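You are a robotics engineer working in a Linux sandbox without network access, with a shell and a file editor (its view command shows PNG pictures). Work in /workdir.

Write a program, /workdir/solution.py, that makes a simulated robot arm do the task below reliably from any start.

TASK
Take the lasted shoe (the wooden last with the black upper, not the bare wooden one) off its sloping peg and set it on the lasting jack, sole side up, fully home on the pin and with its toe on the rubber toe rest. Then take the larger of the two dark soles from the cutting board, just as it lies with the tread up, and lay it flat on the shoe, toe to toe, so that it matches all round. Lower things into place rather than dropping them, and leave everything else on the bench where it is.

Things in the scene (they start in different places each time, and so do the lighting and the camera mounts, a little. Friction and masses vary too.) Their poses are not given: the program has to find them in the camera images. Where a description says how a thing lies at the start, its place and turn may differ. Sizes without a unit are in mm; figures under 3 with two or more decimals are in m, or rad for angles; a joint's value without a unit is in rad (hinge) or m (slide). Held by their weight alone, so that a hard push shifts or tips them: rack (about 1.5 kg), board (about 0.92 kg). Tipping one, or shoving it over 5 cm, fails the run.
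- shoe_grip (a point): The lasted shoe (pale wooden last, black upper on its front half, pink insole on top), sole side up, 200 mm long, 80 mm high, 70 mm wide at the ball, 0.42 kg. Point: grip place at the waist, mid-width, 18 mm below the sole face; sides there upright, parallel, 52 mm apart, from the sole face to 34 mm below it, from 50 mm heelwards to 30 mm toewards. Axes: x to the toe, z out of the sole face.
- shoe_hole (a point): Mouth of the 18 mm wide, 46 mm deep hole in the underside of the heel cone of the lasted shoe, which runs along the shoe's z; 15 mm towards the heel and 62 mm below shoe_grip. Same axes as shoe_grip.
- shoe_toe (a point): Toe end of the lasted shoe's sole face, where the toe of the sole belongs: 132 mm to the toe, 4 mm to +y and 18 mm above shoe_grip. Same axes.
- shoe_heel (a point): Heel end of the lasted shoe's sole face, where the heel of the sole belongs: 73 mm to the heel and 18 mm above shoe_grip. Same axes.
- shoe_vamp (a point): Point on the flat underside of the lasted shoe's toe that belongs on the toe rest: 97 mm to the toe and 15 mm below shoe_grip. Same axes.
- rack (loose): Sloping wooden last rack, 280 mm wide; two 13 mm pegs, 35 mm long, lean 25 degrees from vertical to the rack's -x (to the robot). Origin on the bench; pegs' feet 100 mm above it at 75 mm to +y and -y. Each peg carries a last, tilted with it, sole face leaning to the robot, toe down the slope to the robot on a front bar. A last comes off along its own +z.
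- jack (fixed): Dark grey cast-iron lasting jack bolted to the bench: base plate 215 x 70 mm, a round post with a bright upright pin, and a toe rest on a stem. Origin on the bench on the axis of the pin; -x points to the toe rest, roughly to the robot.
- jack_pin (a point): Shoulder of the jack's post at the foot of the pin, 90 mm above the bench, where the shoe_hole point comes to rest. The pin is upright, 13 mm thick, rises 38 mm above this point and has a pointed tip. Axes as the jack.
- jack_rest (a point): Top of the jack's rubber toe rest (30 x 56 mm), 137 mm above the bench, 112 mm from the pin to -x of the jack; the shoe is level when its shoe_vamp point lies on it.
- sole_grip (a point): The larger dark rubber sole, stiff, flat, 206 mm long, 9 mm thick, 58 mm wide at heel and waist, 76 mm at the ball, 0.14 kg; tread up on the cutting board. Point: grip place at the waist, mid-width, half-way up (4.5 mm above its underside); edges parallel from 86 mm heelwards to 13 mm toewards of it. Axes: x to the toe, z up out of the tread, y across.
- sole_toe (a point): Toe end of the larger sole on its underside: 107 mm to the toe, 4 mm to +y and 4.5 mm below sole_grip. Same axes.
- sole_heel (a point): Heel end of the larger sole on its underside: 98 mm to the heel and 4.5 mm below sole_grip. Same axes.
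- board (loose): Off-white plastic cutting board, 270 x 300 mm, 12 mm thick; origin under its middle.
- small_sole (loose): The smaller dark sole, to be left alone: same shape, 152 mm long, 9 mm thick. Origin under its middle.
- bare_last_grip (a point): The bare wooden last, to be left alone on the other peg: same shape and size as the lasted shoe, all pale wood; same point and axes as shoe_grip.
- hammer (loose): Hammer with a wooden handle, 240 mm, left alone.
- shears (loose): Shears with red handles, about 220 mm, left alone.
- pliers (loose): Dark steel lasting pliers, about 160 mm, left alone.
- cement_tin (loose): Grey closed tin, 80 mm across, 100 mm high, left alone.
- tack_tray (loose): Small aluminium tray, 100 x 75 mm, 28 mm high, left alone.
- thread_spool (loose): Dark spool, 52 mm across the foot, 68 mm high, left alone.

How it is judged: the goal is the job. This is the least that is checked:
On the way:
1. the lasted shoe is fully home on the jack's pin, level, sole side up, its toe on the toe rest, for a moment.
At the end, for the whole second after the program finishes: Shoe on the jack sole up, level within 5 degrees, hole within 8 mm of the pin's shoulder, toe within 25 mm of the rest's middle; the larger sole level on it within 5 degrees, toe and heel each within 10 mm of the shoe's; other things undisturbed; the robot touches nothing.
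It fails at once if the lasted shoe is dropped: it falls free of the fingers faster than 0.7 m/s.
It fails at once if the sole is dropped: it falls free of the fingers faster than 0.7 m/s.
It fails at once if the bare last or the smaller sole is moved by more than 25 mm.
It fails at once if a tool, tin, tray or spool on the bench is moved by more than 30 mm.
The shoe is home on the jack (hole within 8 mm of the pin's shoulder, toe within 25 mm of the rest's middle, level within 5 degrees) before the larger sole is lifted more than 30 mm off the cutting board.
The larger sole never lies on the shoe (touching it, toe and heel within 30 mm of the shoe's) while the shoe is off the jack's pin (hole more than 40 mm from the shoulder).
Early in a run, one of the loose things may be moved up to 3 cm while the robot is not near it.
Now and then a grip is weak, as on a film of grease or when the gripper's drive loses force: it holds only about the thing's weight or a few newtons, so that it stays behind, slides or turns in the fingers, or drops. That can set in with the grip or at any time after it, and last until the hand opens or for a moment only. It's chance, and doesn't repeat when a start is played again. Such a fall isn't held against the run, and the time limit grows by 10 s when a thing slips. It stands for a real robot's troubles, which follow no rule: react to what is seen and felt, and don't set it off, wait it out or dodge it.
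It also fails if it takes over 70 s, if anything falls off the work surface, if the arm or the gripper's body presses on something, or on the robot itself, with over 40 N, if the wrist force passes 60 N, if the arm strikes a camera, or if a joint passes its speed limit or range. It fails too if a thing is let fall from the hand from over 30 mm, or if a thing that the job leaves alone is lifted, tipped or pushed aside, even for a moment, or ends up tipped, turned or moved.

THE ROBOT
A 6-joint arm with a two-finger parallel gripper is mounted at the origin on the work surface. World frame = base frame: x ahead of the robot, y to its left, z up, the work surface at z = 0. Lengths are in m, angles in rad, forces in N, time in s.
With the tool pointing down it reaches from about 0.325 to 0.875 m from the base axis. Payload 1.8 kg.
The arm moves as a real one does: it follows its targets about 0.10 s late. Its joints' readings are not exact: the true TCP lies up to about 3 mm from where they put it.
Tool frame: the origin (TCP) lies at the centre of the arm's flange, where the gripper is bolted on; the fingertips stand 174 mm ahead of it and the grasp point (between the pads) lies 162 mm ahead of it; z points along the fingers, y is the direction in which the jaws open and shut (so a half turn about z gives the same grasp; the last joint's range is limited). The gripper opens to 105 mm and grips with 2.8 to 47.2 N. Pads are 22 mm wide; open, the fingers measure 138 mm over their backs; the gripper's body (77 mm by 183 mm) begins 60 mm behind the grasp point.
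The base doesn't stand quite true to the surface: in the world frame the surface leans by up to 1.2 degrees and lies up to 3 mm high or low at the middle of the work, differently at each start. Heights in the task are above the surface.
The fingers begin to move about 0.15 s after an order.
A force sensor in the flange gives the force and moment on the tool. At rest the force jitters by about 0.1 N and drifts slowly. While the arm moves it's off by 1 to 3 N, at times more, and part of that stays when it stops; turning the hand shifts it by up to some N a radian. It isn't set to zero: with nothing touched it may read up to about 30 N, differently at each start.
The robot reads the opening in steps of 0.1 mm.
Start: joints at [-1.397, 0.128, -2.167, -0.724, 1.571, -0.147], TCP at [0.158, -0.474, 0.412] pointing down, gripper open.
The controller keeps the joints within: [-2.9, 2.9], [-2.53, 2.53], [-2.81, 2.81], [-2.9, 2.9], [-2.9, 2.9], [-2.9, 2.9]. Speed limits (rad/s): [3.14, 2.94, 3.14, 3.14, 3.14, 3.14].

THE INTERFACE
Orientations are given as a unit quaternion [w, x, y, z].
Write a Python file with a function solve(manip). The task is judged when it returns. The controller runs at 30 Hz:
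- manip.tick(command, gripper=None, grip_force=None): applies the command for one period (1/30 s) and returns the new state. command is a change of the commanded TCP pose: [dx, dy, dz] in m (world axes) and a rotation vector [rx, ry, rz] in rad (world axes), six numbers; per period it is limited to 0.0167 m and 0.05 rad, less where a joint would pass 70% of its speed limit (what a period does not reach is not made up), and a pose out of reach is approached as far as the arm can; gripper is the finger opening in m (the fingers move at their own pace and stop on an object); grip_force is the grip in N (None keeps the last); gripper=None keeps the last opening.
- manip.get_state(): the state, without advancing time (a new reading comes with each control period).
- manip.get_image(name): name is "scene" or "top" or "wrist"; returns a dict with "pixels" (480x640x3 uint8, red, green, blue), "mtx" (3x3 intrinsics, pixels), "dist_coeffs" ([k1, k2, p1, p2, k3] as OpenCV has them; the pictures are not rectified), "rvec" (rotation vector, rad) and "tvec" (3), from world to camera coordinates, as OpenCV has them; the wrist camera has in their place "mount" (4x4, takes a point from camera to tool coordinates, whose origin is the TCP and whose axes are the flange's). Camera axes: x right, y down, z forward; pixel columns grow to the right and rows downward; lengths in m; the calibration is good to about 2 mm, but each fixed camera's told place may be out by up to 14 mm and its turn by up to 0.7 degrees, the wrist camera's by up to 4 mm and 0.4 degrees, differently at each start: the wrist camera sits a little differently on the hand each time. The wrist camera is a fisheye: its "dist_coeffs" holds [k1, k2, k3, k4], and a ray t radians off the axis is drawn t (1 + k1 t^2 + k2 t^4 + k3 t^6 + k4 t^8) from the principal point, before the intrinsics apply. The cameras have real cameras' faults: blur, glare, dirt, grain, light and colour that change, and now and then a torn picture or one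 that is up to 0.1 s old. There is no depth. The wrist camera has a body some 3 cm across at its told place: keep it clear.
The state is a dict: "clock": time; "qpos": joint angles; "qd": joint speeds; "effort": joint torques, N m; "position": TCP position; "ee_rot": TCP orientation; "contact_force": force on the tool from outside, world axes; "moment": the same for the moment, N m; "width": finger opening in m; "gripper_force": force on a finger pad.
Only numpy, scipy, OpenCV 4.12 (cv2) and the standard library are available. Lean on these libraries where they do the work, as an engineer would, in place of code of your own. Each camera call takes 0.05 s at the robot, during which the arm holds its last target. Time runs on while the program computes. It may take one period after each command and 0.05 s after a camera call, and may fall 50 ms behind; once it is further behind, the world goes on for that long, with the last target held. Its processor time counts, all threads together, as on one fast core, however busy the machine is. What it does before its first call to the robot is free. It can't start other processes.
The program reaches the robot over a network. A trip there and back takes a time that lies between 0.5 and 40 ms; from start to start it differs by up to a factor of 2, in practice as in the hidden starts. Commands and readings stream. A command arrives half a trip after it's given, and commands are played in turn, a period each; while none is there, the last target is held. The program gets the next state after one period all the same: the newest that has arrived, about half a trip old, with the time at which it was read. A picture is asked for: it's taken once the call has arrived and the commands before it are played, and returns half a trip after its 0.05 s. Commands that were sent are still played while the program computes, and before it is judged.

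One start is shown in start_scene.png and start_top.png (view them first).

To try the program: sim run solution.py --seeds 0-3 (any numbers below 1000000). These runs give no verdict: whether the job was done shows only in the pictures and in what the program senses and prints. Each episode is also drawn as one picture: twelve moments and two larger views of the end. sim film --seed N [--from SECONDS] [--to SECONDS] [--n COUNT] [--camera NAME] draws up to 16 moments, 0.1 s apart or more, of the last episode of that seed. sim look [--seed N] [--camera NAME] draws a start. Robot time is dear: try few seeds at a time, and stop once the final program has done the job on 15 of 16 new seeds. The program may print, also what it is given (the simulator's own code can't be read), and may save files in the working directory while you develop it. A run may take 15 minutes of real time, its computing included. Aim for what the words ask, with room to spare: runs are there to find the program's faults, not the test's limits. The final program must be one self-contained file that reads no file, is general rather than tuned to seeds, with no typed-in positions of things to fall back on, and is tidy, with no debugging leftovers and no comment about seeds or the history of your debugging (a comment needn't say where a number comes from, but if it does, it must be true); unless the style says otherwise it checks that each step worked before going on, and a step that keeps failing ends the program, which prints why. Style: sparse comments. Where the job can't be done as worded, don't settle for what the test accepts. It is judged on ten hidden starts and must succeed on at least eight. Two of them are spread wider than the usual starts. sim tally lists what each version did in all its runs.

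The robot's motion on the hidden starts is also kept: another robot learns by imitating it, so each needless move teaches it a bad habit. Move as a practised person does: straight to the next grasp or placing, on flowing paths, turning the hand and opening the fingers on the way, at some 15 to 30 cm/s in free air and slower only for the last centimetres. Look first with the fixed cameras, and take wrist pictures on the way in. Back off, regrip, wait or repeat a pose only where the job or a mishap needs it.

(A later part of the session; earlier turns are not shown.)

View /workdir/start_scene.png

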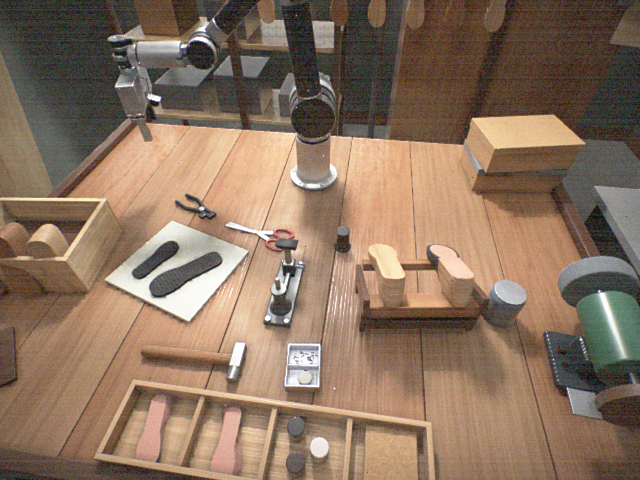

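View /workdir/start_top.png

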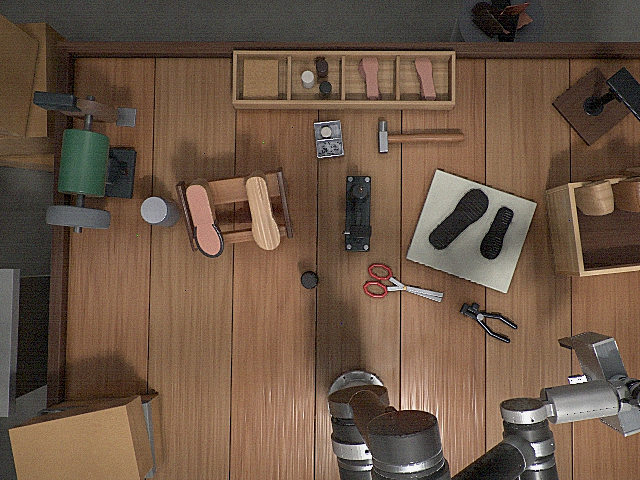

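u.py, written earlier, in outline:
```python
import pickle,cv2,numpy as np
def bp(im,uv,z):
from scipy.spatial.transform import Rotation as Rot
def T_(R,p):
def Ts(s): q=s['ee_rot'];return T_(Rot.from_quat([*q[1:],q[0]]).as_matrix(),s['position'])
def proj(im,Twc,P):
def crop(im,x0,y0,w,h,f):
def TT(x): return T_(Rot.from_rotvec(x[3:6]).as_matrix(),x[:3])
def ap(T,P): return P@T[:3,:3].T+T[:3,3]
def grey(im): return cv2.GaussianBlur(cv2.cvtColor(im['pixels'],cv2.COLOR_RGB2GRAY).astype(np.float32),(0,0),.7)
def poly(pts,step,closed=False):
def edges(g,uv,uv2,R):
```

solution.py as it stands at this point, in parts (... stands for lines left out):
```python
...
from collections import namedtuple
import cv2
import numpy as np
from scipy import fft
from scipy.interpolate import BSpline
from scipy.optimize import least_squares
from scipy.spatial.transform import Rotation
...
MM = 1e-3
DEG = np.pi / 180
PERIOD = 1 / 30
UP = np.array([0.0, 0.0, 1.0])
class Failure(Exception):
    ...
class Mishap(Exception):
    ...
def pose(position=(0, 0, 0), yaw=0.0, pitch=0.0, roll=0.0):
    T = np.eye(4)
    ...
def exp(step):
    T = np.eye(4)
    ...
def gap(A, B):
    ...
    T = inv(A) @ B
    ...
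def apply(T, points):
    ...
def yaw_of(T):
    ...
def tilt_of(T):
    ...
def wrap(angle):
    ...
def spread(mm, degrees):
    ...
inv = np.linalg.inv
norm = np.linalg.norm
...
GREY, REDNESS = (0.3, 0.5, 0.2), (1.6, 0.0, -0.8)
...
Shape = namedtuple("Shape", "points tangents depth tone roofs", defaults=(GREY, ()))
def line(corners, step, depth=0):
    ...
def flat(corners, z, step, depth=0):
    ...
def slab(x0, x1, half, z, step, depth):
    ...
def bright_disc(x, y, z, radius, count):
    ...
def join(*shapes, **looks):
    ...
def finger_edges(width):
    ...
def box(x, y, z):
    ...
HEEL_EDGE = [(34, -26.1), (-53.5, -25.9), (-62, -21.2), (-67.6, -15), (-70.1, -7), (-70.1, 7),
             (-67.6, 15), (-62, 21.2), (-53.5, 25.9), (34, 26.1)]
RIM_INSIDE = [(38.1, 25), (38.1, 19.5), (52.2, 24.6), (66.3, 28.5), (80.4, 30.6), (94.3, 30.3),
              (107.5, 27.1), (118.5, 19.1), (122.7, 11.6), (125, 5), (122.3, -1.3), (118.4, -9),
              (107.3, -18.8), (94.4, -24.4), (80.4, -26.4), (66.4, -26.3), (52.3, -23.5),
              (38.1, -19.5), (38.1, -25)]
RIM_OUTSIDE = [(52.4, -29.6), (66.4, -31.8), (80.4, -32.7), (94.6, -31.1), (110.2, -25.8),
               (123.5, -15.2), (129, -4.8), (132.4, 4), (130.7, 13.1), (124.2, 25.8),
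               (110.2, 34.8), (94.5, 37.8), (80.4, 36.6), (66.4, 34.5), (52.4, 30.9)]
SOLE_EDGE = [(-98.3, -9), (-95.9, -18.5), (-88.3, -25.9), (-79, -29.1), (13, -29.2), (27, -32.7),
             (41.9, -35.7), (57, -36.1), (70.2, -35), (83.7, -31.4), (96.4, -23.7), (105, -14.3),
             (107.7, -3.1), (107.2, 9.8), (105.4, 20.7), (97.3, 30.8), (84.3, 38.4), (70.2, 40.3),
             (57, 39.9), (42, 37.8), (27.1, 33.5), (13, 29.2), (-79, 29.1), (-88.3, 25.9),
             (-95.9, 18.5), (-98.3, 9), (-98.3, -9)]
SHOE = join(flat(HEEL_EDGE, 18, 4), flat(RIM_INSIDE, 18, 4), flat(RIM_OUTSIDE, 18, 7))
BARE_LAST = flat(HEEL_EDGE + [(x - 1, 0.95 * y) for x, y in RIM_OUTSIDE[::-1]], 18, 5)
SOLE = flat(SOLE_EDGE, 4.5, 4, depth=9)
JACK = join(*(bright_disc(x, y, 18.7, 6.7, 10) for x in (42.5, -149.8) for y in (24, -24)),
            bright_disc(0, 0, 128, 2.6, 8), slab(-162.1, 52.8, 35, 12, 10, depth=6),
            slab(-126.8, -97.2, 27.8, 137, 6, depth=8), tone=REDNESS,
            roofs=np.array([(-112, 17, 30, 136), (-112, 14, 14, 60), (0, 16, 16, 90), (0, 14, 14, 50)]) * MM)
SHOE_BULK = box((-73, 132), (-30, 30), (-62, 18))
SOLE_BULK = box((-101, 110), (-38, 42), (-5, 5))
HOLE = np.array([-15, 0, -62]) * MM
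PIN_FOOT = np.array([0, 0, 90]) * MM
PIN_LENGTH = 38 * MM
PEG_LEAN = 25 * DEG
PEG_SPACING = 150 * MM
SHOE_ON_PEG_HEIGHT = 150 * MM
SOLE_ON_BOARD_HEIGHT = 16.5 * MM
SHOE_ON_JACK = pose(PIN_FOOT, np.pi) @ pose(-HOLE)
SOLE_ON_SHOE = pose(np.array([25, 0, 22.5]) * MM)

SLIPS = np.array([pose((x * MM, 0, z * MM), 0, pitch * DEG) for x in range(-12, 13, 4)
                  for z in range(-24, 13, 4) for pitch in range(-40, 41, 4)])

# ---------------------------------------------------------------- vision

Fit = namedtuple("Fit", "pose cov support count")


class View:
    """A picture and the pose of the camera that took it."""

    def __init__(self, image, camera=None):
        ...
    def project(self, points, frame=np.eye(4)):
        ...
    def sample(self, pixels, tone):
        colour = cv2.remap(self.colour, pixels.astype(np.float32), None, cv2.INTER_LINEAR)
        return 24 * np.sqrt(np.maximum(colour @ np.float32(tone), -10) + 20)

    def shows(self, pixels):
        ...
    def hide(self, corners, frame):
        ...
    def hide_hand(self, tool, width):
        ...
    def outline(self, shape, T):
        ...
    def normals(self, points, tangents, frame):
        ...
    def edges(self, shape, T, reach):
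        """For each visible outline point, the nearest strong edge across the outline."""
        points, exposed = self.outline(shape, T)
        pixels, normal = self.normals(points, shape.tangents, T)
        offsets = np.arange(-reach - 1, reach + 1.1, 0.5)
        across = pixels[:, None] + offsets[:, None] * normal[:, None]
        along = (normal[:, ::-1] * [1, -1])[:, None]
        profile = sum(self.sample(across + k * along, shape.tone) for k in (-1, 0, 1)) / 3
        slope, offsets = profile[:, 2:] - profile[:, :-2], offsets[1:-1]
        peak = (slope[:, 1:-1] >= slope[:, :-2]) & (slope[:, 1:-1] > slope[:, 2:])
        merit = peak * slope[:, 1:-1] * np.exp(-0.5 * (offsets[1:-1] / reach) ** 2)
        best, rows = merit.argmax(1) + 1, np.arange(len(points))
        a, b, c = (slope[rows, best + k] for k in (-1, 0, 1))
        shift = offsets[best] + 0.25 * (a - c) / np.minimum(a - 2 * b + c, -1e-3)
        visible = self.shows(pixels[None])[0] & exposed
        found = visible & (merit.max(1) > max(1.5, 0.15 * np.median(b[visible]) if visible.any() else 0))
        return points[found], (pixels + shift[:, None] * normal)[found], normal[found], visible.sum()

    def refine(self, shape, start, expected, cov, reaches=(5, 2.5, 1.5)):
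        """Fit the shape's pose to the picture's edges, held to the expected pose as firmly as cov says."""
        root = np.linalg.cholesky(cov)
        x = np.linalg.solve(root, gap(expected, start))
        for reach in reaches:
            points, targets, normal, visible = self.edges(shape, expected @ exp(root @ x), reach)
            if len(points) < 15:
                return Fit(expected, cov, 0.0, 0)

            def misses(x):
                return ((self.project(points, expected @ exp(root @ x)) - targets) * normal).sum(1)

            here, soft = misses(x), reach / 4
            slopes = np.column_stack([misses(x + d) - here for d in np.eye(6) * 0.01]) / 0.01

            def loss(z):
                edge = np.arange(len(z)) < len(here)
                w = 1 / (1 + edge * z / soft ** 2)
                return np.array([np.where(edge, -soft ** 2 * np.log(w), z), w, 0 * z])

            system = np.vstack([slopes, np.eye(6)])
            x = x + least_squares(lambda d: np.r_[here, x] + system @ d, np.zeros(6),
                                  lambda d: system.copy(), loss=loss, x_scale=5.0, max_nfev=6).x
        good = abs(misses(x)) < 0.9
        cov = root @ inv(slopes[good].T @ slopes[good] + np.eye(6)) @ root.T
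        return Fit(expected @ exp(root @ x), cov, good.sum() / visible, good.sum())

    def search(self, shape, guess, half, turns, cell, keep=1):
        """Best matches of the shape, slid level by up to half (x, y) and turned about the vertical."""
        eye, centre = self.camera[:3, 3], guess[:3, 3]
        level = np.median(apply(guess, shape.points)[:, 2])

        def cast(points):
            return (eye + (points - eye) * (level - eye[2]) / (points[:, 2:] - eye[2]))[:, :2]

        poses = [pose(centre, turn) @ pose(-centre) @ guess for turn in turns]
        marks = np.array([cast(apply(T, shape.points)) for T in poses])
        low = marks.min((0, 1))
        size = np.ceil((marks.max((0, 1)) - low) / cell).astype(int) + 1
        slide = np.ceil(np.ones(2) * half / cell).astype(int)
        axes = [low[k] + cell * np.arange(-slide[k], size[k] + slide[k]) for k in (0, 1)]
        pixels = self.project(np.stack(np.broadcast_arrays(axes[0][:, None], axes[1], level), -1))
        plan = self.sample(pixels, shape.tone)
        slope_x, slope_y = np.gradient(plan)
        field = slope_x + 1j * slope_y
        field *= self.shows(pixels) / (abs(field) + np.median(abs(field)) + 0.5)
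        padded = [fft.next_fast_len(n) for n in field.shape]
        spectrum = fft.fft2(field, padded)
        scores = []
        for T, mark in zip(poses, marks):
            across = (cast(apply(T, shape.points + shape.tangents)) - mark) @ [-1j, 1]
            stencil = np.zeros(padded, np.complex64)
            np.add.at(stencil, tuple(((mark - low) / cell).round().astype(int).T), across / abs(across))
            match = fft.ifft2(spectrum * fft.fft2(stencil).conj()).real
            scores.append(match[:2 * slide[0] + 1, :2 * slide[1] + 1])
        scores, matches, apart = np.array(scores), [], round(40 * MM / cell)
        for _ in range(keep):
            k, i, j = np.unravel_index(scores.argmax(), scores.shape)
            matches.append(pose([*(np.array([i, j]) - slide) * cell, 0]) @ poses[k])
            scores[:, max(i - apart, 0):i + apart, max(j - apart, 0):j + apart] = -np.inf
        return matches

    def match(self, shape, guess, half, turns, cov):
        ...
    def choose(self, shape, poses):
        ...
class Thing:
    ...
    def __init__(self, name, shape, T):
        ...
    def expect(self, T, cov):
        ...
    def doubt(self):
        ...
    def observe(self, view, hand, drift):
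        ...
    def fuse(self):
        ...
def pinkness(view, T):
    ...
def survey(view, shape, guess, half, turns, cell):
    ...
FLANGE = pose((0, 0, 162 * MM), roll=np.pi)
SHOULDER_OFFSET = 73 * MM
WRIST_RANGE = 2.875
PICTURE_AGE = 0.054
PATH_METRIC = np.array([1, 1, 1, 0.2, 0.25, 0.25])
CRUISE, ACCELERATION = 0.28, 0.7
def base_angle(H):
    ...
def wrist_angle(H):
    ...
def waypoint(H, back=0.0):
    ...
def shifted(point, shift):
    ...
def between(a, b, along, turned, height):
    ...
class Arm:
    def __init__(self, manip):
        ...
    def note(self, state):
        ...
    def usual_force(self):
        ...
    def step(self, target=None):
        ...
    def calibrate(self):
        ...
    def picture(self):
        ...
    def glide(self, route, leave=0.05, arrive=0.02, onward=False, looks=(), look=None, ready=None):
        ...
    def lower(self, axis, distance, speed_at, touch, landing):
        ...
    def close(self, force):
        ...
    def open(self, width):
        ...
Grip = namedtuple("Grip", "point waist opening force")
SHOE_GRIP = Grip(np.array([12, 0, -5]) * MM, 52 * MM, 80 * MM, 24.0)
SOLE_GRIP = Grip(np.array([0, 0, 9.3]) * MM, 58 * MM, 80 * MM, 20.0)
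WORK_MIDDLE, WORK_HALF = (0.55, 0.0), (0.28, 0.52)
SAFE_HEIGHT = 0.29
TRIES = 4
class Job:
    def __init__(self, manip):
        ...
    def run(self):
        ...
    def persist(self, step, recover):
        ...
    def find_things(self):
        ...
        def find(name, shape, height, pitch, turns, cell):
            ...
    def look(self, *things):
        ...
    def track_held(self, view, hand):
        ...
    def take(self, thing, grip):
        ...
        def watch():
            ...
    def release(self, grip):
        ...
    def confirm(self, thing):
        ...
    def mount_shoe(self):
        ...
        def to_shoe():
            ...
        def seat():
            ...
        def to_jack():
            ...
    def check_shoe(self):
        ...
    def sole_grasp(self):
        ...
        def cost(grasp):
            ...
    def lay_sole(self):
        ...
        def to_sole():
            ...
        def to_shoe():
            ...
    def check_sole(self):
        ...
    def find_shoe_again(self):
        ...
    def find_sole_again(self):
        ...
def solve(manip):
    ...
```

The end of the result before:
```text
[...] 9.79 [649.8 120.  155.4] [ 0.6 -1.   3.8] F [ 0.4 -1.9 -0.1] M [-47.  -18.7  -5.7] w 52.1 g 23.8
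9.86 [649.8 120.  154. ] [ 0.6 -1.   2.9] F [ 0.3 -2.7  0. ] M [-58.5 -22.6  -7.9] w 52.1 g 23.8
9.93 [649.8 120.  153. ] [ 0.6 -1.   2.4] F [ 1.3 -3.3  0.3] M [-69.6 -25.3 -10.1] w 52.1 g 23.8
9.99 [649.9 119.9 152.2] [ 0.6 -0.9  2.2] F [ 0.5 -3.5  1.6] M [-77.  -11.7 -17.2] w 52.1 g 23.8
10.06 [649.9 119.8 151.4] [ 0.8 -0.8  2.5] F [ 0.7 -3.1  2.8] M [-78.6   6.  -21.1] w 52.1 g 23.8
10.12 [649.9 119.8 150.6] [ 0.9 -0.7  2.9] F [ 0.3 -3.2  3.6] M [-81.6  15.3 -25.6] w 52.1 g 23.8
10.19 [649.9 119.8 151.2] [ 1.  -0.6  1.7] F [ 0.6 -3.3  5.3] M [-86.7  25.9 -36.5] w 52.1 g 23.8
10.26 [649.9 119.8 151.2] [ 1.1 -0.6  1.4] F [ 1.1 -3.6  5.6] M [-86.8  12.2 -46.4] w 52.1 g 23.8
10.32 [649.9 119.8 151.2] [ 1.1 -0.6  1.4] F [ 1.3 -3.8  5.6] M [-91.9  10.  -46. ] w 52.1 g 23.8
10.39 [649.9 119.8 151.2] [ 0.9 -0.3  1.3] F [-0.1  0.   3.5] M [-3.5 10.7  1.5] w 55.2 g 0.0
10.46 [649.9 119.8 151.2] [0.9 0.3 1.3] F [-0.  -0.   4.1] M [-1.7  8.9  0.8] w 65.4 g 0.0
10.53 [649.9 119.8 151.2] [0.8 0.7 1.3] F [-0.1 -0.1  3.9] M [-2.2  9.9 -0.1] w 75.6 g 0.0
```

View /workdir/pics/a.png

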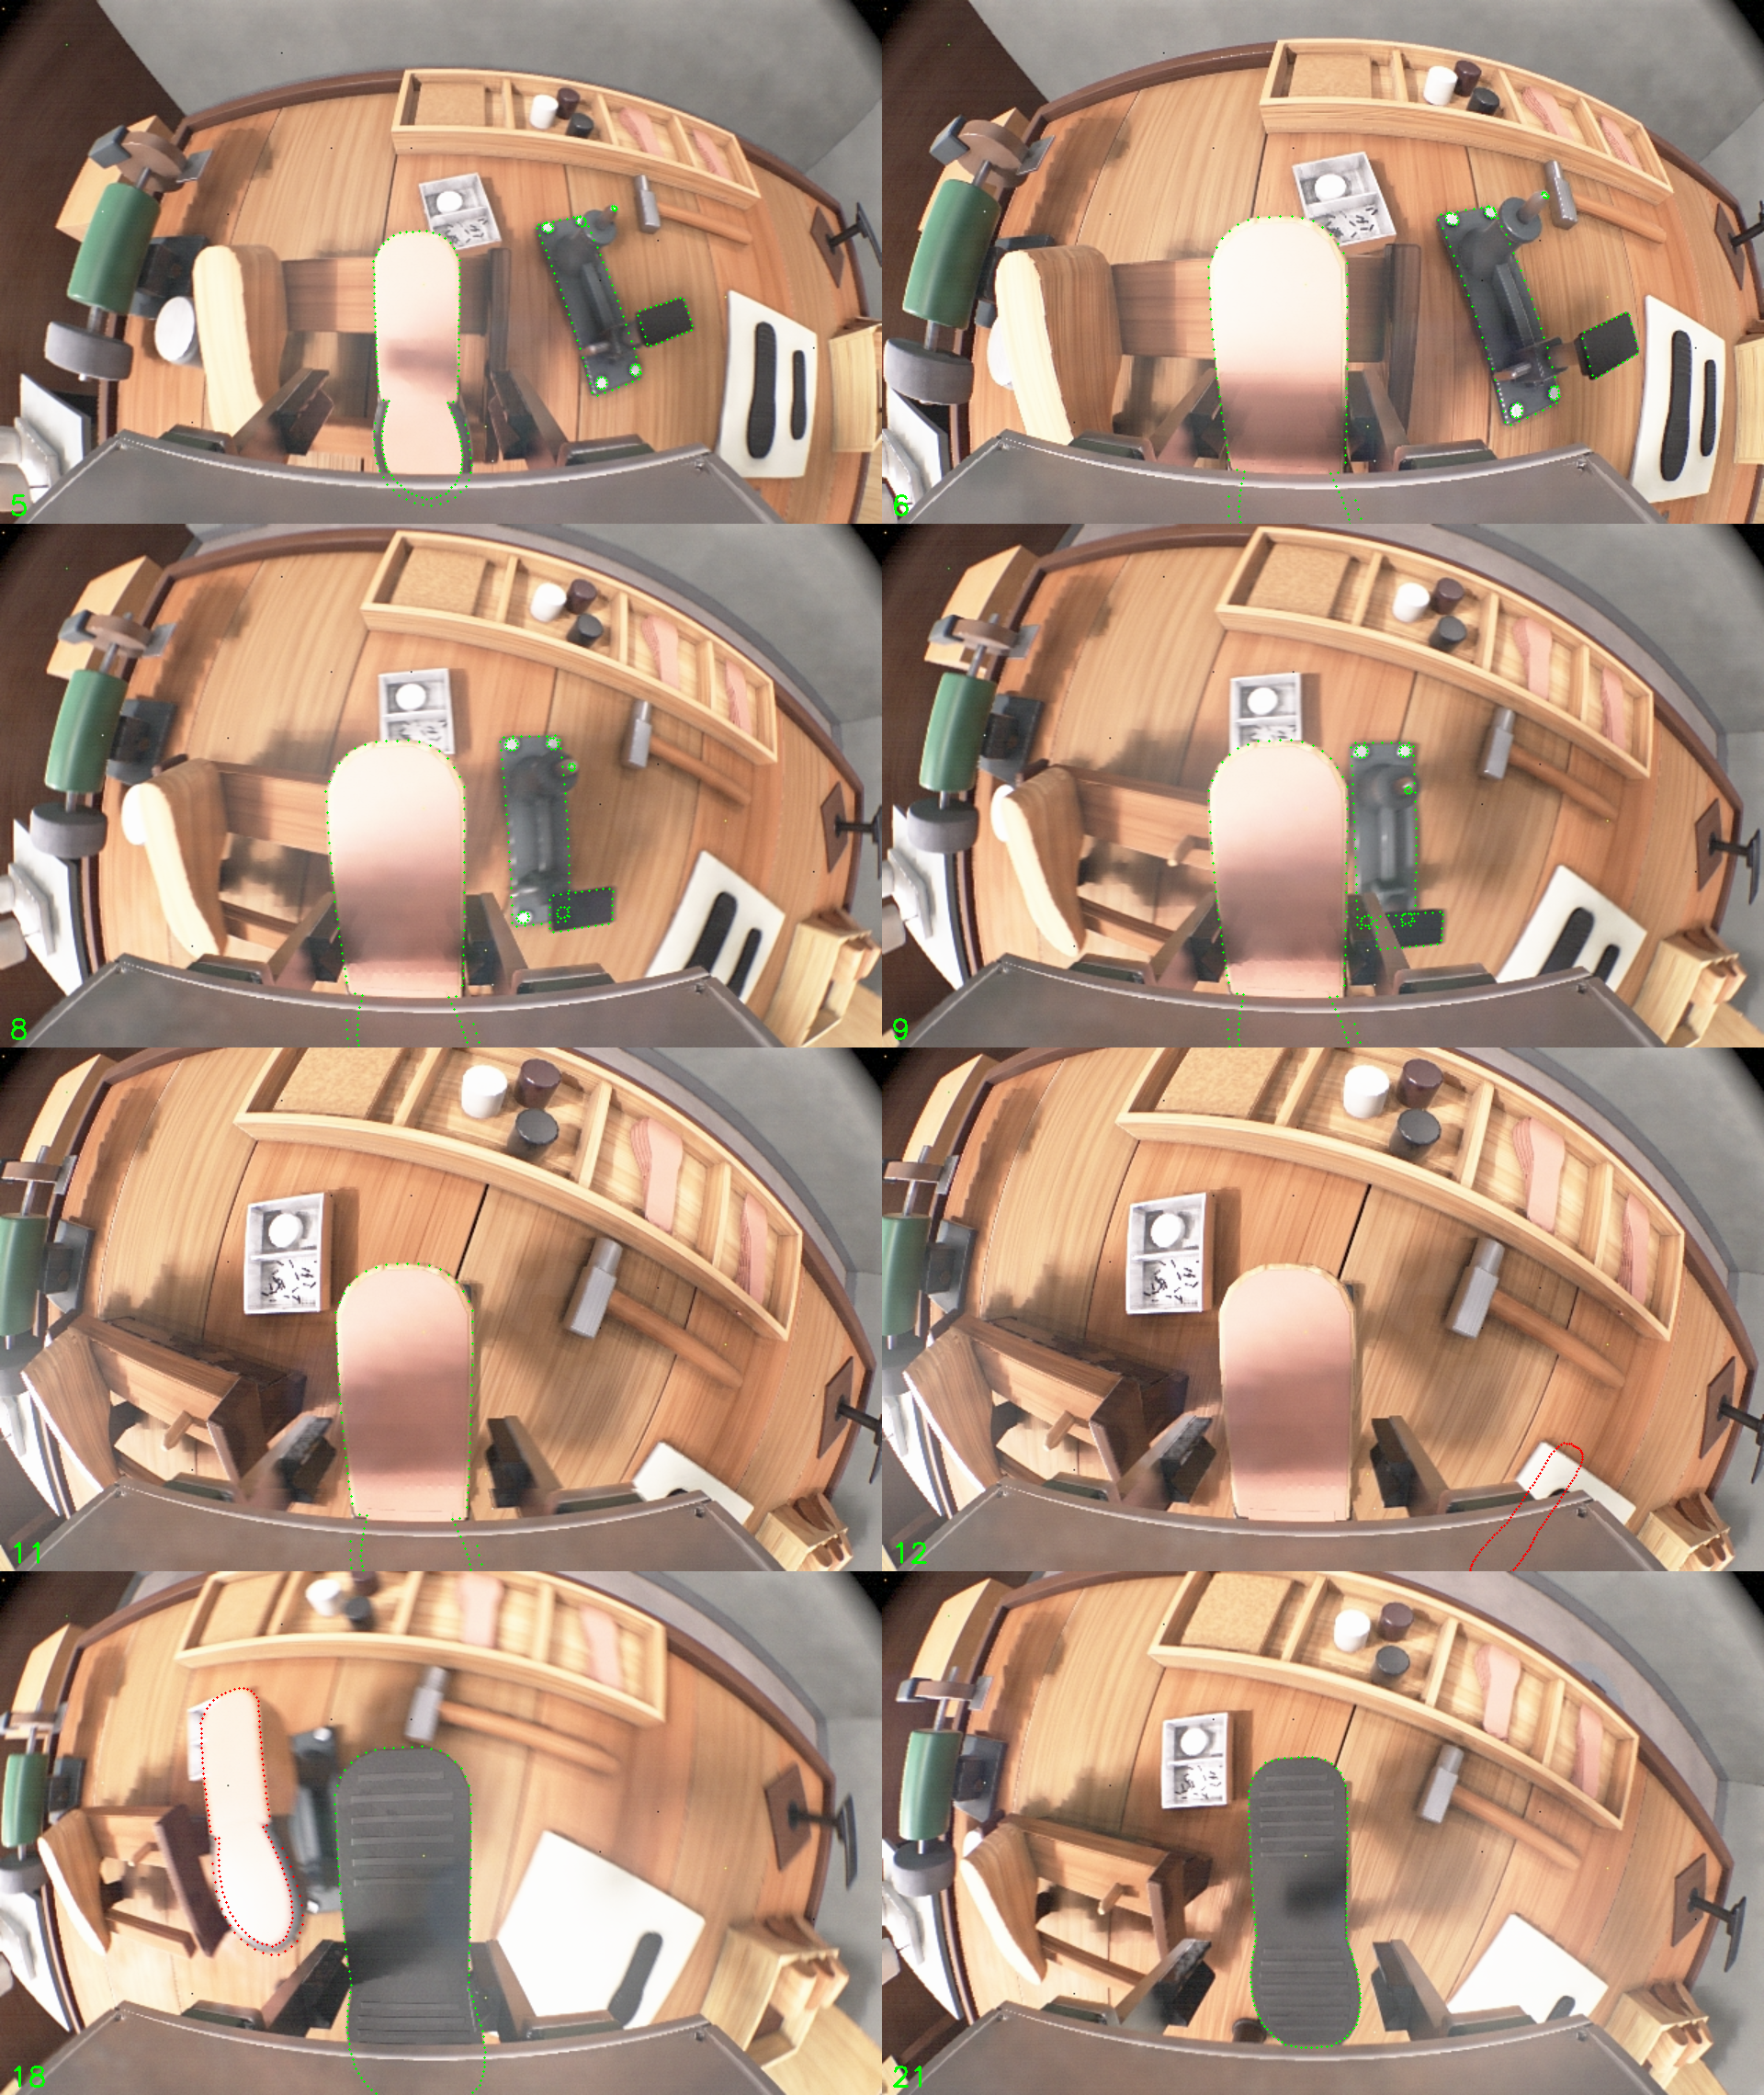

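```bash
cd /workdir; python3 - <<'E'
from u import *
np.set_printoptions(suppress=True,linewidth=200,precision=1)
L=pickle.load(open('d/r713337.pkl','rb'))
s0=[s for s,t,g in L['st'] if s['clock']>8][0]
for s,t,g in L['st'][::2]:
    if 7.5<s['clock']<10: print('%.2f'%s['clock'],t[:3]*1e3,(s['qpos']-s0['qpos'])*1e3,s['effort']-s0['effort'],s['contact_force']-s0['contact_force'])
for s,t,g in L['st'][::2]:
    if 12.9<s['clock']<14.3 or 16.7<s['clock']<18.2: print('%.2f'%s['clock'],t[:3]*1e3,(ap(Ts(s),np.array([0,0,.162]))-t[:3])*1e3,s['contact_force']-s0['contact_force'])
E
```

```text
7.53 [645.9 118.8 214.9] [ 24.9 -72.2 -36.6  13.1   4.9  35.3] [ 0.5  8.1  6.1  5.5  0.1 -0. ] [ 0.3  0.3 -0.1]
7.59 [648.5 115.8 210.7] [ 16.4 -56.2 -20.9  19.4   3.2  22.9] [ 0.9  4.8  5.   5.5 -0.  -0. ] [ 0.3  0.1 -0.1]
7.66 [650.2 113.9 206.6] [ 10.  -40.8 -10.   20.9   1.8  13.9] [ 1.2  0.7  4.7  5.4 -0.  -0. ] [0.3 0.  0.2]
7.79 [651.3 112.8 202.7] [  3.5 -19.4  -1.6  20.9   0.3   5.2] [ 0.4 -5.8  6.4  2.7 -0.  -0. ] [ 0.2  0.5 -0.5]
7.86 [651.9 112.2 199.4] [  2.3 -14.5  -0.2  20.8   0.1   2.9] [-0.6  4.7  5.2 -0.6 -0.1 -0. ] [0.1 0.  0.7]
7.92 [652.2 112.  196.5] [ 1.2 -9.1  0.  14.   0.   1.2] [-0.3  4.7  4.4 -0.2 -0.  -0. ] [-0.   0.5  0.5]
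7.99 [652.3 111.9 194.1] [ 0.3 -3.   0.   4.2 -0.   0.3] [-0.   1.8  1.7  0.  -0.  -0. ] [-0.5 -0.4  0.2]
8.06 [652.3 112.  192.7] [-0.2  2.7 -0.  -3.7 -0.  -0.2] [-0.  -2.2 -1.4  0.   0.  -0. ] [ 0.4  0.3 -0.2]
8.12 [652.3 112.  190.7] [-0.4  6.8 -0.  -9.7  0.  -0.3] [-0.2 -0.6 -5.2 -0.1  0.  -0. ] [-0.3  0.3  0.1]
8.19 [652.3 112.1 188.7] [ -0.4  10.    0.  -15.8   0.   -0.3] [-0.3  1.7 -9.9 -0.   0.1  0. ] [-0.1  0.3  0.5]
8.26 [652.3 112.1 186.7] [ -0.4  13.1  -0.  -21.8   0.   -0.3] [ -0.2   2.7 -14.    0.    0.1   0. ] [ 0.7 -0.   0.7]
8.32 [652.3 112.1 184.7] [ -0.4  16.4  -2.6 -27.9   0.   -0.3] [ -0.1   3.2 -13.    0.1   0.1   0. ] [ 0.1 -1.   1. ]
8.39 [652.3 112.2 182.7] [ -0.4  20.   -6.5 -32.9   0.   -0.3] [  0.    2.4 -12.1  -0.1   0.1   0.1] [-0.3 -0.1  0.4]
8.46 [652.3 112.2 180.7] [ -0.3  23.7  -9.7 -38.6   0.6  -0.6] [  0.1   2.2 -12.4   0.1   0.    0.1] [-1.4  4.   3. ]
8.53 [652.2 112.6 178.7] [ -0.2  27.1 -11.8 -45.    1.7  -0.7] [  0.6   4.3 -13.5   0.7  -0.3   0.2] [-3.5  7.8  6.1]
8.59 [651.9 113.3 181.5] [ -0.2  30.  -13.3 -49.2   2.4  -0.8] [  2.6  -6.  -12.6   1.   -0.4   0.3] [-1.6  8.3  3.9]
8.66 [651.7 114.  180.8] [ -0.2  30.3 -14.  -49.2   2.2  -0.7] [  5.   -5.5 -12.3   1.5  -0.4   0.6] [-2.   7.3  2.9]
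8.72 [651.5 114.6 179.3] [ -0.2  30.3 -14.  -49.2   2.2  -0.7] [  7.    0.1 -13.8   0.7  -0.5   0.9] [-3.   7.   4.6]
8.79 [651.2 115.3 177.1] [ -0.2  30.3 -14.6 -50.3   2.2  -0.7] [  9.1   9.  -13.8   0.1  -0.5   1.3] [-3.7  6.8  5.4]
8.86 [650.9 115.9 180.1] [ -0.2  31.4 -16.3 -54.6   2.7  -0.7] [ 10.9  -2.2 -12.8   1.2  -0.6   1.6] [-3.6  8.8  6.6]
8.93 [650.6 116.6 180. ] [ -0.2  31.5 -16.8 -54.6   2.7   0.3] [ 13.3  -6.8 -12.7   1.8  -0.6   1.6] [-1.5  8.4  3.2]
8.99 [650.5 117.4 178.9] [ -0.2  31.5 -16.9 -54.6   2.8   1.3] [ 15.7  -3.8 -13.5   1.6  -0.6   1.6] [-2.1  8.5  4.8]
9.06 [650.3 118.1 180.3] [ -0.2  31.4 -17.4 -54.7   2.7   2.4] [ 18.2   2.1 -13.8   0.5  -0.7   1.6] [-2.8  7.9  6.2]
9.12 [650.  118.8 180.2] [ -0.2  31.5 -17.7 -54.6   2.7   3.7] [ 19.2  -8.3 -12.9   1.6  -0.7   1.6] [-1.4  8.3  3.2]
9.19 [649.9 119.4 179.1] [  0.4  31.5 -17.8 -54.6   2.1   5.1] [ 19.5  -5.8 -13.4   1.5  -0.7   1.5] [-0.9  3.3  3.2]
9.26 [649.9 119.5 177.1] [  1.   31.5 -18.4 -54.6   1.8   6.9] [ 22.1   1.9 -13.7   0.4  -0.8   1.4] [-0.2  1.7  2.1]
9.32 [649.9 119.5 174.5] [  2.2  32.  -20.4 -56.6  -0.1   8.5] [ 22.5   8.7 -13.   -0.1  -0.2   1.4] [0.2 0.5 0.8]
9.39 [649.9 119.6 171.7] [  3.9  35.  -22.8 -62.7  -1.    9.3] [ 22.9   8.  -13.    0.    0.1   1.4] [-0.2  0.1  0.6]
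9.46 [649.9 119.7 168.7] [  5.8  40.  -25.3 -69.7  -1.    9.9] [ 22.5   5.3 -12.9  -0.    0.2   1.4] [ 0.2 -0.3  0.7]
9.53 [649.9 119.7 165.7] [  7.6  46.2 -27.9 -77.2  -1.   10.4] [ 22.2   2.6 -12.7  -0.1   0.2   1.4] [ 0.4  0.  -0. ]
9.59 [649.9 119.8 162.7] [  9.   52.6 -30.3 -85.   -1.   10.8] [ 22.2   1.2 -12.7  -0.1   0.3   1.4] [ 0.5 -0.1  0.5]
9.66 [649.8 119.9 159.7] [ 10.   58.6 -32.5 -92.8  -1.   11.1] [ 22.2   1.1 -12.8  -0.1   0.4   1.4] [ 0.2 -0.8  0.4]
9.72 [649.8 119.9 157.2] [  10.6   64.2  -34.5 -100.8   -1.2   11.6] [ 23.    0.8 -13.    0.1   0.5   1.3] [ 0.5 -2.   0.1]
9.79 [649.8 120.  155.4] [  10.8   69.3  -36.2 -108.1   -1.3   12. ] [ 24.   -0.4 -13.3   0.3   0.6   1.3] [ 0.5 -1.9  0.6]
9.86 [649.8 120.  154. ] [  10.8   73.4  -37.6 -113.5   -1.4   12. ] [ 24.4  -1.2 -13.3   0.3   0.7   1.3] [ 0.5 -2.6  0.7]
9.93 [649.8 120.  153. ] [  10.9   76.5  -38.6 -117.7   -1.4   12. ] [ 24.8  -1.  -13.4   0.4   0.9   1.4] [ 1.5 -3.2  1. ]
9.99 [649.9 119.9 152.2] [  10.9   78.5  -39.3 -120.9   -1.5   12.1] [ 25.   -0.1 -13.8   0.5   1.    1.4] [ 0.6 -3.5  2.3]
12.97 [ 517.5 -204.2   60.8] [1.  3.9 7.4] [2.  3.9 5.1]
13.03 [ 517.5 -204.3   53.8] [ 2.3  2.4 12.9] [2.1 4.1 6.2]
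13.10 [ 517.4 -204.3   48. ] [ 3.   1.1 14.5] [2.2 4.7 5.4]
13.17 [ 517.4 -204.4   43. ] [ 2.2  0.6 12. ] [1.5 4.2 5.9]
13.23 [ 517.3 -204.4   38.9] [0.9 0.6 8.4] [2.  4.2 4.8]
13.30 [ 517.3 -204.3   35.4] [-0.1  0.6  5.7] [2.2 3.7 4.4]
13.37 [ 517.3 -204.3   32.5] [-0.6  0.6  4.2] [1.9 4.3 5.2]
13.43 [ 517.2 -204.3   30.1] [-0.9  0.6  3.5] [1.3 4.6 5.6]
13.50 [ 517.2 -204.3   28. ] [-1.   0.6  3.1] [1.8 4.4 5.4]
13.57 [ 517.2 -204.3   26.5] [-1.2  0.6  2.6] [1.5 4.2 5.2]
13.63 [ 517.2 -204.2   25. ] [-1.4  0.7  2.2] [2.  3.7 5.2]
13.70 [ 517.1 -204.2   23.8] [-1.6  0.8  1.9] [2.2 3.9 5.3]
13.77 [ 517.1 -204.2   22.7] [-1.8  0.9  1.6] [2.1 4.1 5.6]
13.83 [ 517.1 -204.2   21.7] [-1.3  0.7  1.7] [-2.7  6.1 14.1]
13.90 [ 517.1 -204.2   24.2] [-0.3  0.2 -0.8] [-1.8  7.  16.3]
13.97 [ 517.1 -204.2   24.2] [-0.2  0.1 -0.8] [-1.3  6.7 14.1]
14.03 [ 517.1 -204.2   24.2] [-0.2  0.1 -0.8] [-1.2  7.1 14.2]
14.10 [ 517.1 -204.2   24.2] [-0.1  0.2 -0.8] [ 2.4  9.4 12.3]
14.17 [ 517.1 -204.2   24.2] [-0.1  0.1 -0.7] [ 2.4  6.9 10.9]
14.23 [ 517.1 -204.2   24.2] [-0.2  0.1 -0.7] [ 1.7  5.3 11.2]
16.74 [633.5 105.8 214. ] [-3.9 -9.   7.4] [0.3 0.7 4.1]
16.81 [634.6 108.8 209.3] [-3.9 -6.1  5.6] [-0.1  0.7  3.8]
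16.93 [635.3 110.7 205. ] [-1.8 -2.   1.8] [ 0.6 -0.2  3.3]
17.00 [635.8 111.8 201.3] [-1.4 -2.1  3.7] [-0.1 -0.5  4. ]
17.07 [636.1 112.6 198.2] [-0.4 -1.8  5.8] [-0.  -0.4  4.3]
17.13 [636.3 113.  195.5] [ 0.5 -1.3  6.5] [-0.2  0.1  4.6]
17.20 [636.4 113.2 193.3] [ 1.3 -0.8  6.3] [ 0.1 -0.3  3.7]
17.27 [636.4 113.4 191.4] [ 2.  -0.5  5.9] [ 0.  -0.1  3.6]
17.33 [636.5 113.4 189.8] [ 2.7 -0.2  5.9] [-0.1 -0.1  3.5]
17.40 [636.5 113.4 188.8] [ 3.3 -0.1  5.7] [-0.  -0.3  4.4]
17.47 [636.5 113.5 187.6] [ 2.8 -0.1  5.1] [ 0.1 -0.7  3.8]
17.53 [636.5 113.5 186.6] [ 2.  -0.1  4.3] [ 0.1 -0.   2.8]
17.60 [636.5 113.5 185.7] [ 1.5 -0.1  3.6] [-0.1 -0.   3. ]
17.67 [636.5 113.5 184.9] [ 1.2 -0.1  3.1] [-0.4 -0.1  3.9]
17.73 [636.5 113.5 184.2] [ 0.9 -0.1  2.7] [-0.1  0.5  3.6]
17.80 [636.5 113.5 183.5] [ 0.8 -0.1  2.5] [0.  0.7 4.2]
17.87 [636.5 113.6 182.7] [ 0.7 -0.1  2.4] [0.1 0.2 4. ]
17.93 [636.5 113.6 182. ] [ 0.8 -0.1  2.5] [-2.1 -0.1  8.6]
18.00 [636.5 113.6 183. ] [ 1.1 -0.1  1.5] [-2.7 -0.4 10.7]
18.07 [636.5 113.6 183. ] [ 1.1 -0.1  1.5] [-2.8 -0.3 10.7]
18.13 [636.5 113.6 183. ] [ 1.1 -0.1  1.5] [ 0.1 -0.2  6.8]
```

```bash
cd /workdir; python3 - <<'E'
s=open('solution.py').read()
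s=s.replace("""        return 24 * np.sqrt(np.maximum(colour @ np.float32(tone), -10) + 20)
""","""        return np.maximum(colour @ np.float32(tone), -10) + 20
""")
s=s.replace("plan = self.sample(pixels, shape.tone)","plan = 24 * np.sqrt(self.sample(pixels, shape.tone))")
a=s.index("        profile = sum(");b=s.index("        best, rows")
s=s[:a]+'''        profile = sum(self.sample(across + k * along, shape.tone) for k in (-1, 0, 1)) / 3
        light, offsets = profile ** GAM, offsets[1:-1]
        slope = light[:, 2:] - light[:, :-2]
        peak = (slope[:, 1:-1] >= slope[:, :-2]) & (slope[:, 1:-1] > slope[:, 2:])
        contrast = 24 * (np.sqrt(profile[:, 3:-1]) - np.sqrt(profile[:, 1:-3]))
        merit = peak * contrast * np.exp(-0.5 * (offsets[1:-1] / reach) ** 2)
'''+s[b:]
s=s.replace("""        found = visible & (merit.max(1) > max(1.5, 0.15 * np.median(b[visible]) if visible.any() else 0))
""","""        merit = merit.max(1) * visible
        found = merit > max(1.5, 0.08 * merit.max())
""")
a=s.index("    def refine(");b=s.index("    def search(")
s=s[:a]+'''    def refine(self, shape, start, expected, cov, reaches=(5, 2.5, 1.5)):
        """Fit the shape's pose to the picture's edges, held to the expected pose as firmly as cov says.

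        A seventh unknown takes up the bleeding of bright areas into dark ones.
        """
        root = np.linalg.cholesky(cov)
        x = np.r_[np.linalg.solve(root, gap(expected, start)), 0]

        def placed(x):
            return expected @ exp(root @ x[:6])

        for reach in reaches:
            points, targets, normal, visible = self.edges(shape, placed(x), reach)
            if len(points) < 15:
                return Fit(expected, cov, 0.0, 0)

            def misses(x):
                return ((self.project(points, placed(x)) - targets) * normal).sum(1) + BLEED * x[6]

            def loss(z):
                edge, soft = np.arange(len(z)) < len(points), (reach / 4) ** 2
                weight = 1 / (1 + edge * z / soft)
                return np.array([np.where(edge, -soft * np.log(weight), z), weight, 0 * z])

            here = misses(x)
            slopes = np.column_stack([misses(x + d) - here for d in np.eye(7) * 0.01]) / 0.01
            system = np.vstack([slopes, np.eye(7)])
            x = x + least_squares(lambda d: np.r_[here, x] + system @ d, np.zeros(7),
                                  lambda d: system.copy(), loss=loss, x_scale=5.0, max_nfev=6).x
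        good = abs(misses(x)) < 1.0
        cov = root @ inv(slopes[good].T @ slopes[good] + np.eye(7))[:6, :6] @ root.T
        return Fit(placed(x), cov, good.sum() / visible, good.sum())

'''+s[b:]
s=s.replace("Fit = namedtuple","GAM, BLEED = 1, 0.7\nFit = namedtuple")
open('solution.py','w').write(s)
E
cat > off.py <<'E'
import solution as S,pickle,u
from solution import *
np.set_printoptions(suppress=True,linewidth=220,precision=1)
L=pickle.load(open('d/r713337.pkl','rb'))
class M:
    def get_state(s): return s.s
    def get_image(s,n): return s.i
m=M();m.s=L['im'][0][2];m.i=L['im'][0][1];arm=Arm(m);arm.calibrate()
def view(k):
    m.i,m.s=L['im'][k][1:];arm.note([s for s,_,_ in L['st'] if s['clock']<m.s['clock']][-1]);return arm.picture()
for nm,sh,T,ks,pt,tl in [('shoe',SHOE,pose((.543,.288,.151),-178.7*DEG,25*DEG),[2,3,4,5],(0,0,0),.5),('sole',SOLE,pose((.517,-.204,.014),171.4*DEG),[13,14,15,16],(0,0,0),.5),('jack',JACK,pose((.676,.126,0),18*DEG,0,.7*DEG),[2,3,4,5,6,7,8],(0,0,.12),1.5),('shoe',SHOE,pose((.6612,.1224,.152),-162.6*DEG,0,-.7*DEG),[11,18,19],(0,0,0),.5)]:
  for k in ks:
    v,h,d=view(k);print(nm,k,end=' ')
    for S.GAM,S.BLEED in((1,.01),(1,1),(2,.01),(2,1)):
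        f=v.match(sh,T,.02,[0],spread([30,30,10],[tl,1,5]));print(apply(f.pose,np.array(pt))*1e3,Rotation.from_matrix(f.pose[:3,:3]).as_euler('ZYX',True)[1:],'%.2f'%f.support,end=' | ')
    print()
E
python3 off.py
```

```text
shoe 2 [541.4 271.4 168. ] [25.2  0.4] 0.94 | [546.8 291.4 151.7] [25.   0.3] 0.94 | [543.1 276.8 163.9] [25.1  0.3] 0.97 | [547.4 292.3 151.3] [25.1  0.1] 0.94 | 
shoe 3 [544.6 286.5 155.9] [25.8 -0.1] 0.55 | [543.6 287.4 154.5] [25.4 -0. ] 0.80 | [543.9 286.5 157. ] [25.9 -0.3] 0.83 | [543.7 287.7 154.3] [25.3 -0. ] 0.88 | 
shoe 4 [542.  287.  156.2] [25.2  0. ] 0.94 | [542.4 287.3 154.5] [24.9  0. ] 0.95 | [542.4 287.2 154.9] [25.  0.] 0.95 | [542.5 287.3 154.6] [25.  0.] 0.95 | 
shoe 5 [543.  287.6 152.5] [24.6 -0. ] 0.96 | [543.  287.5 152.7] [24.7 -0.1] 0.95 | [543.3 287.7 151.6] [24.7  0. ] 0.94 | [543.1 287.6 152.6] [24.7 -0. ] 0.95 | 
sole 13 [ 514.6 -206.8    7.5] [-0.1 -0. ] 0.89 | [ 515.6 -205.1   13.1] [-0.1 -0. ] 0.89 | [ 515.8 -204.3   16.1] [-0.  0.] 0.89 | [ 515.3 -204.9   14. ] [-0.1  0. ] 0.89 | 
sole 14 [ 516.8 -204.3   14.4] [-0.6  0. ] 0.90 | [ 517.2 -204.    15.8] [-0.5  0. ] 0.89 | [ 517.3 -203.7   16.6] [-0.1  0. ] 0.81 | [ 515.9 -205.    13. ] [0.2 0. ] 0.75 | 
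sole 15 [ 517.1 -204.4   14.3] [-0.6 -0. ] 1.00 | [ 517.  -204.4   14. ] [-0.6 -0. ] 1.00 | [ 517.2 -204.5   15.4] [-0.7  0. ] 1.00 | [ 517.1 -204.4   14.3] [-0.7  0. ] 1.00 | 
sole 16 [ 521.7 -204.7   15.6] [-0.  0.] 0.69 | [ 521.8 -204.7   16.3] [0. 0.] 0.67 | [ 521.7 -204.6   16.1] [-0.  0.] 0.69 | [ 522.  -204.8   16.8] [ 0. -0.] 0.69 | 
jack 2 [677.5 124.  124.9] [-0.2  1. ] 0.54 | [677.8 124.3 123.5] [-0.2  0.9] 0.55 | [678.  123.5 125. ] [-0.1  0.9] 0.54 | [677.4 124.8 124.4] [-0.2  0.8] 0.54 | 
jack 3 [675.2 126.6 123.3] [-0.   0.3] 0.65 | [675.3 126.6 122.8] [0.  0.3] 0.65 | [674.5 126.6 125.8] [-0.  1.] 0.62 | [675.2 126.3 123.6] [-0.1  0.9] 0.63 | 
jack 4 [674.  125.  121.4] [-0.1  1.3] 0.80 | [674.2 124.6 120.3] [-0.1  1.3] 0.79 | [673.4 125.7 124.2] [0.1 1.1] 0.71 | [674.1 124.7 121. ] [-0.1  1.3] 0.77 | 
jack 5 [674.7 124.6 119.4] [0.  1.5] 0.81 | [674.8 124.1 118.5] [-0.   1.6] 0.81 | [673.9 126.2 122.1] [0.1 1.1] 0.79 | [674.5 124.9 119.4] [-0.   1.4] 0.81 | 
jack 6 [674.5 123.3 120.1] [-0.3  1.4] 0.82 | [674.5 123.4 120.1] [-0.3  1.3] 0.85 | [674.2 124.8 121.5] [-0.2  1. ] 0.83 | [674.3 124.  120.5] [-0.3  1. ] 0.82 | 
jack 7 [674.8 123.3 119.2] [-0.2  1.4] 0.76 | [674.8 123.2 118.9] [-0.2  1.5] 0.76 | [674.5 124.9 121.5] [-0.1  1.1] 0.74 | [674.6 123.8 119.8] [-0.2  1.3] 0.75 | 
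jack 8 [678.2 119.1 119.4] [0.3 1. ] 0.81 | [678.2 119.2 119.4] [0.3 1. ] 0.80 | [679.  118.4 121.3] [0.4 1.6] 0.75 | [678.7 118.5 120.5] [0.3 1.4] 0.75 | 
shoe 11 [661.2 122.3 152.1] [ 0.  -0.7] 0.92 | [661.3 122.3 152.1] [ 0.  -0.7] 0.92 | [661.2 122.3 151.6] [-0.1 -0.7] 0.93 | [661.2 122.3 151.5] [-0.1 -0.7] 0.90 | 
shoe 18 [663.8 122.  156.8] [ 0.3 -0.9] 0.45 | [663.2 122.9 155.7] [ 0.  -0.9] 0.49 | [663.7 122.7 156.5] [ 0.  -0.9] 0.55 | [663.5 123.2 155.9] [-0.  -0.9] 0.54 | 
shoe 19 [664.4 118.2 161.9] [-0.  -0.9] 0.55 | [663.5 122.4 153.3] [ 0.2 -0.9] 0.62 | [663.5 121.3 156.5] [-0.1 -0.9] 0.57 | [663.5 123.2 152.7] [ 0.  -0.8] 0.62 |
```

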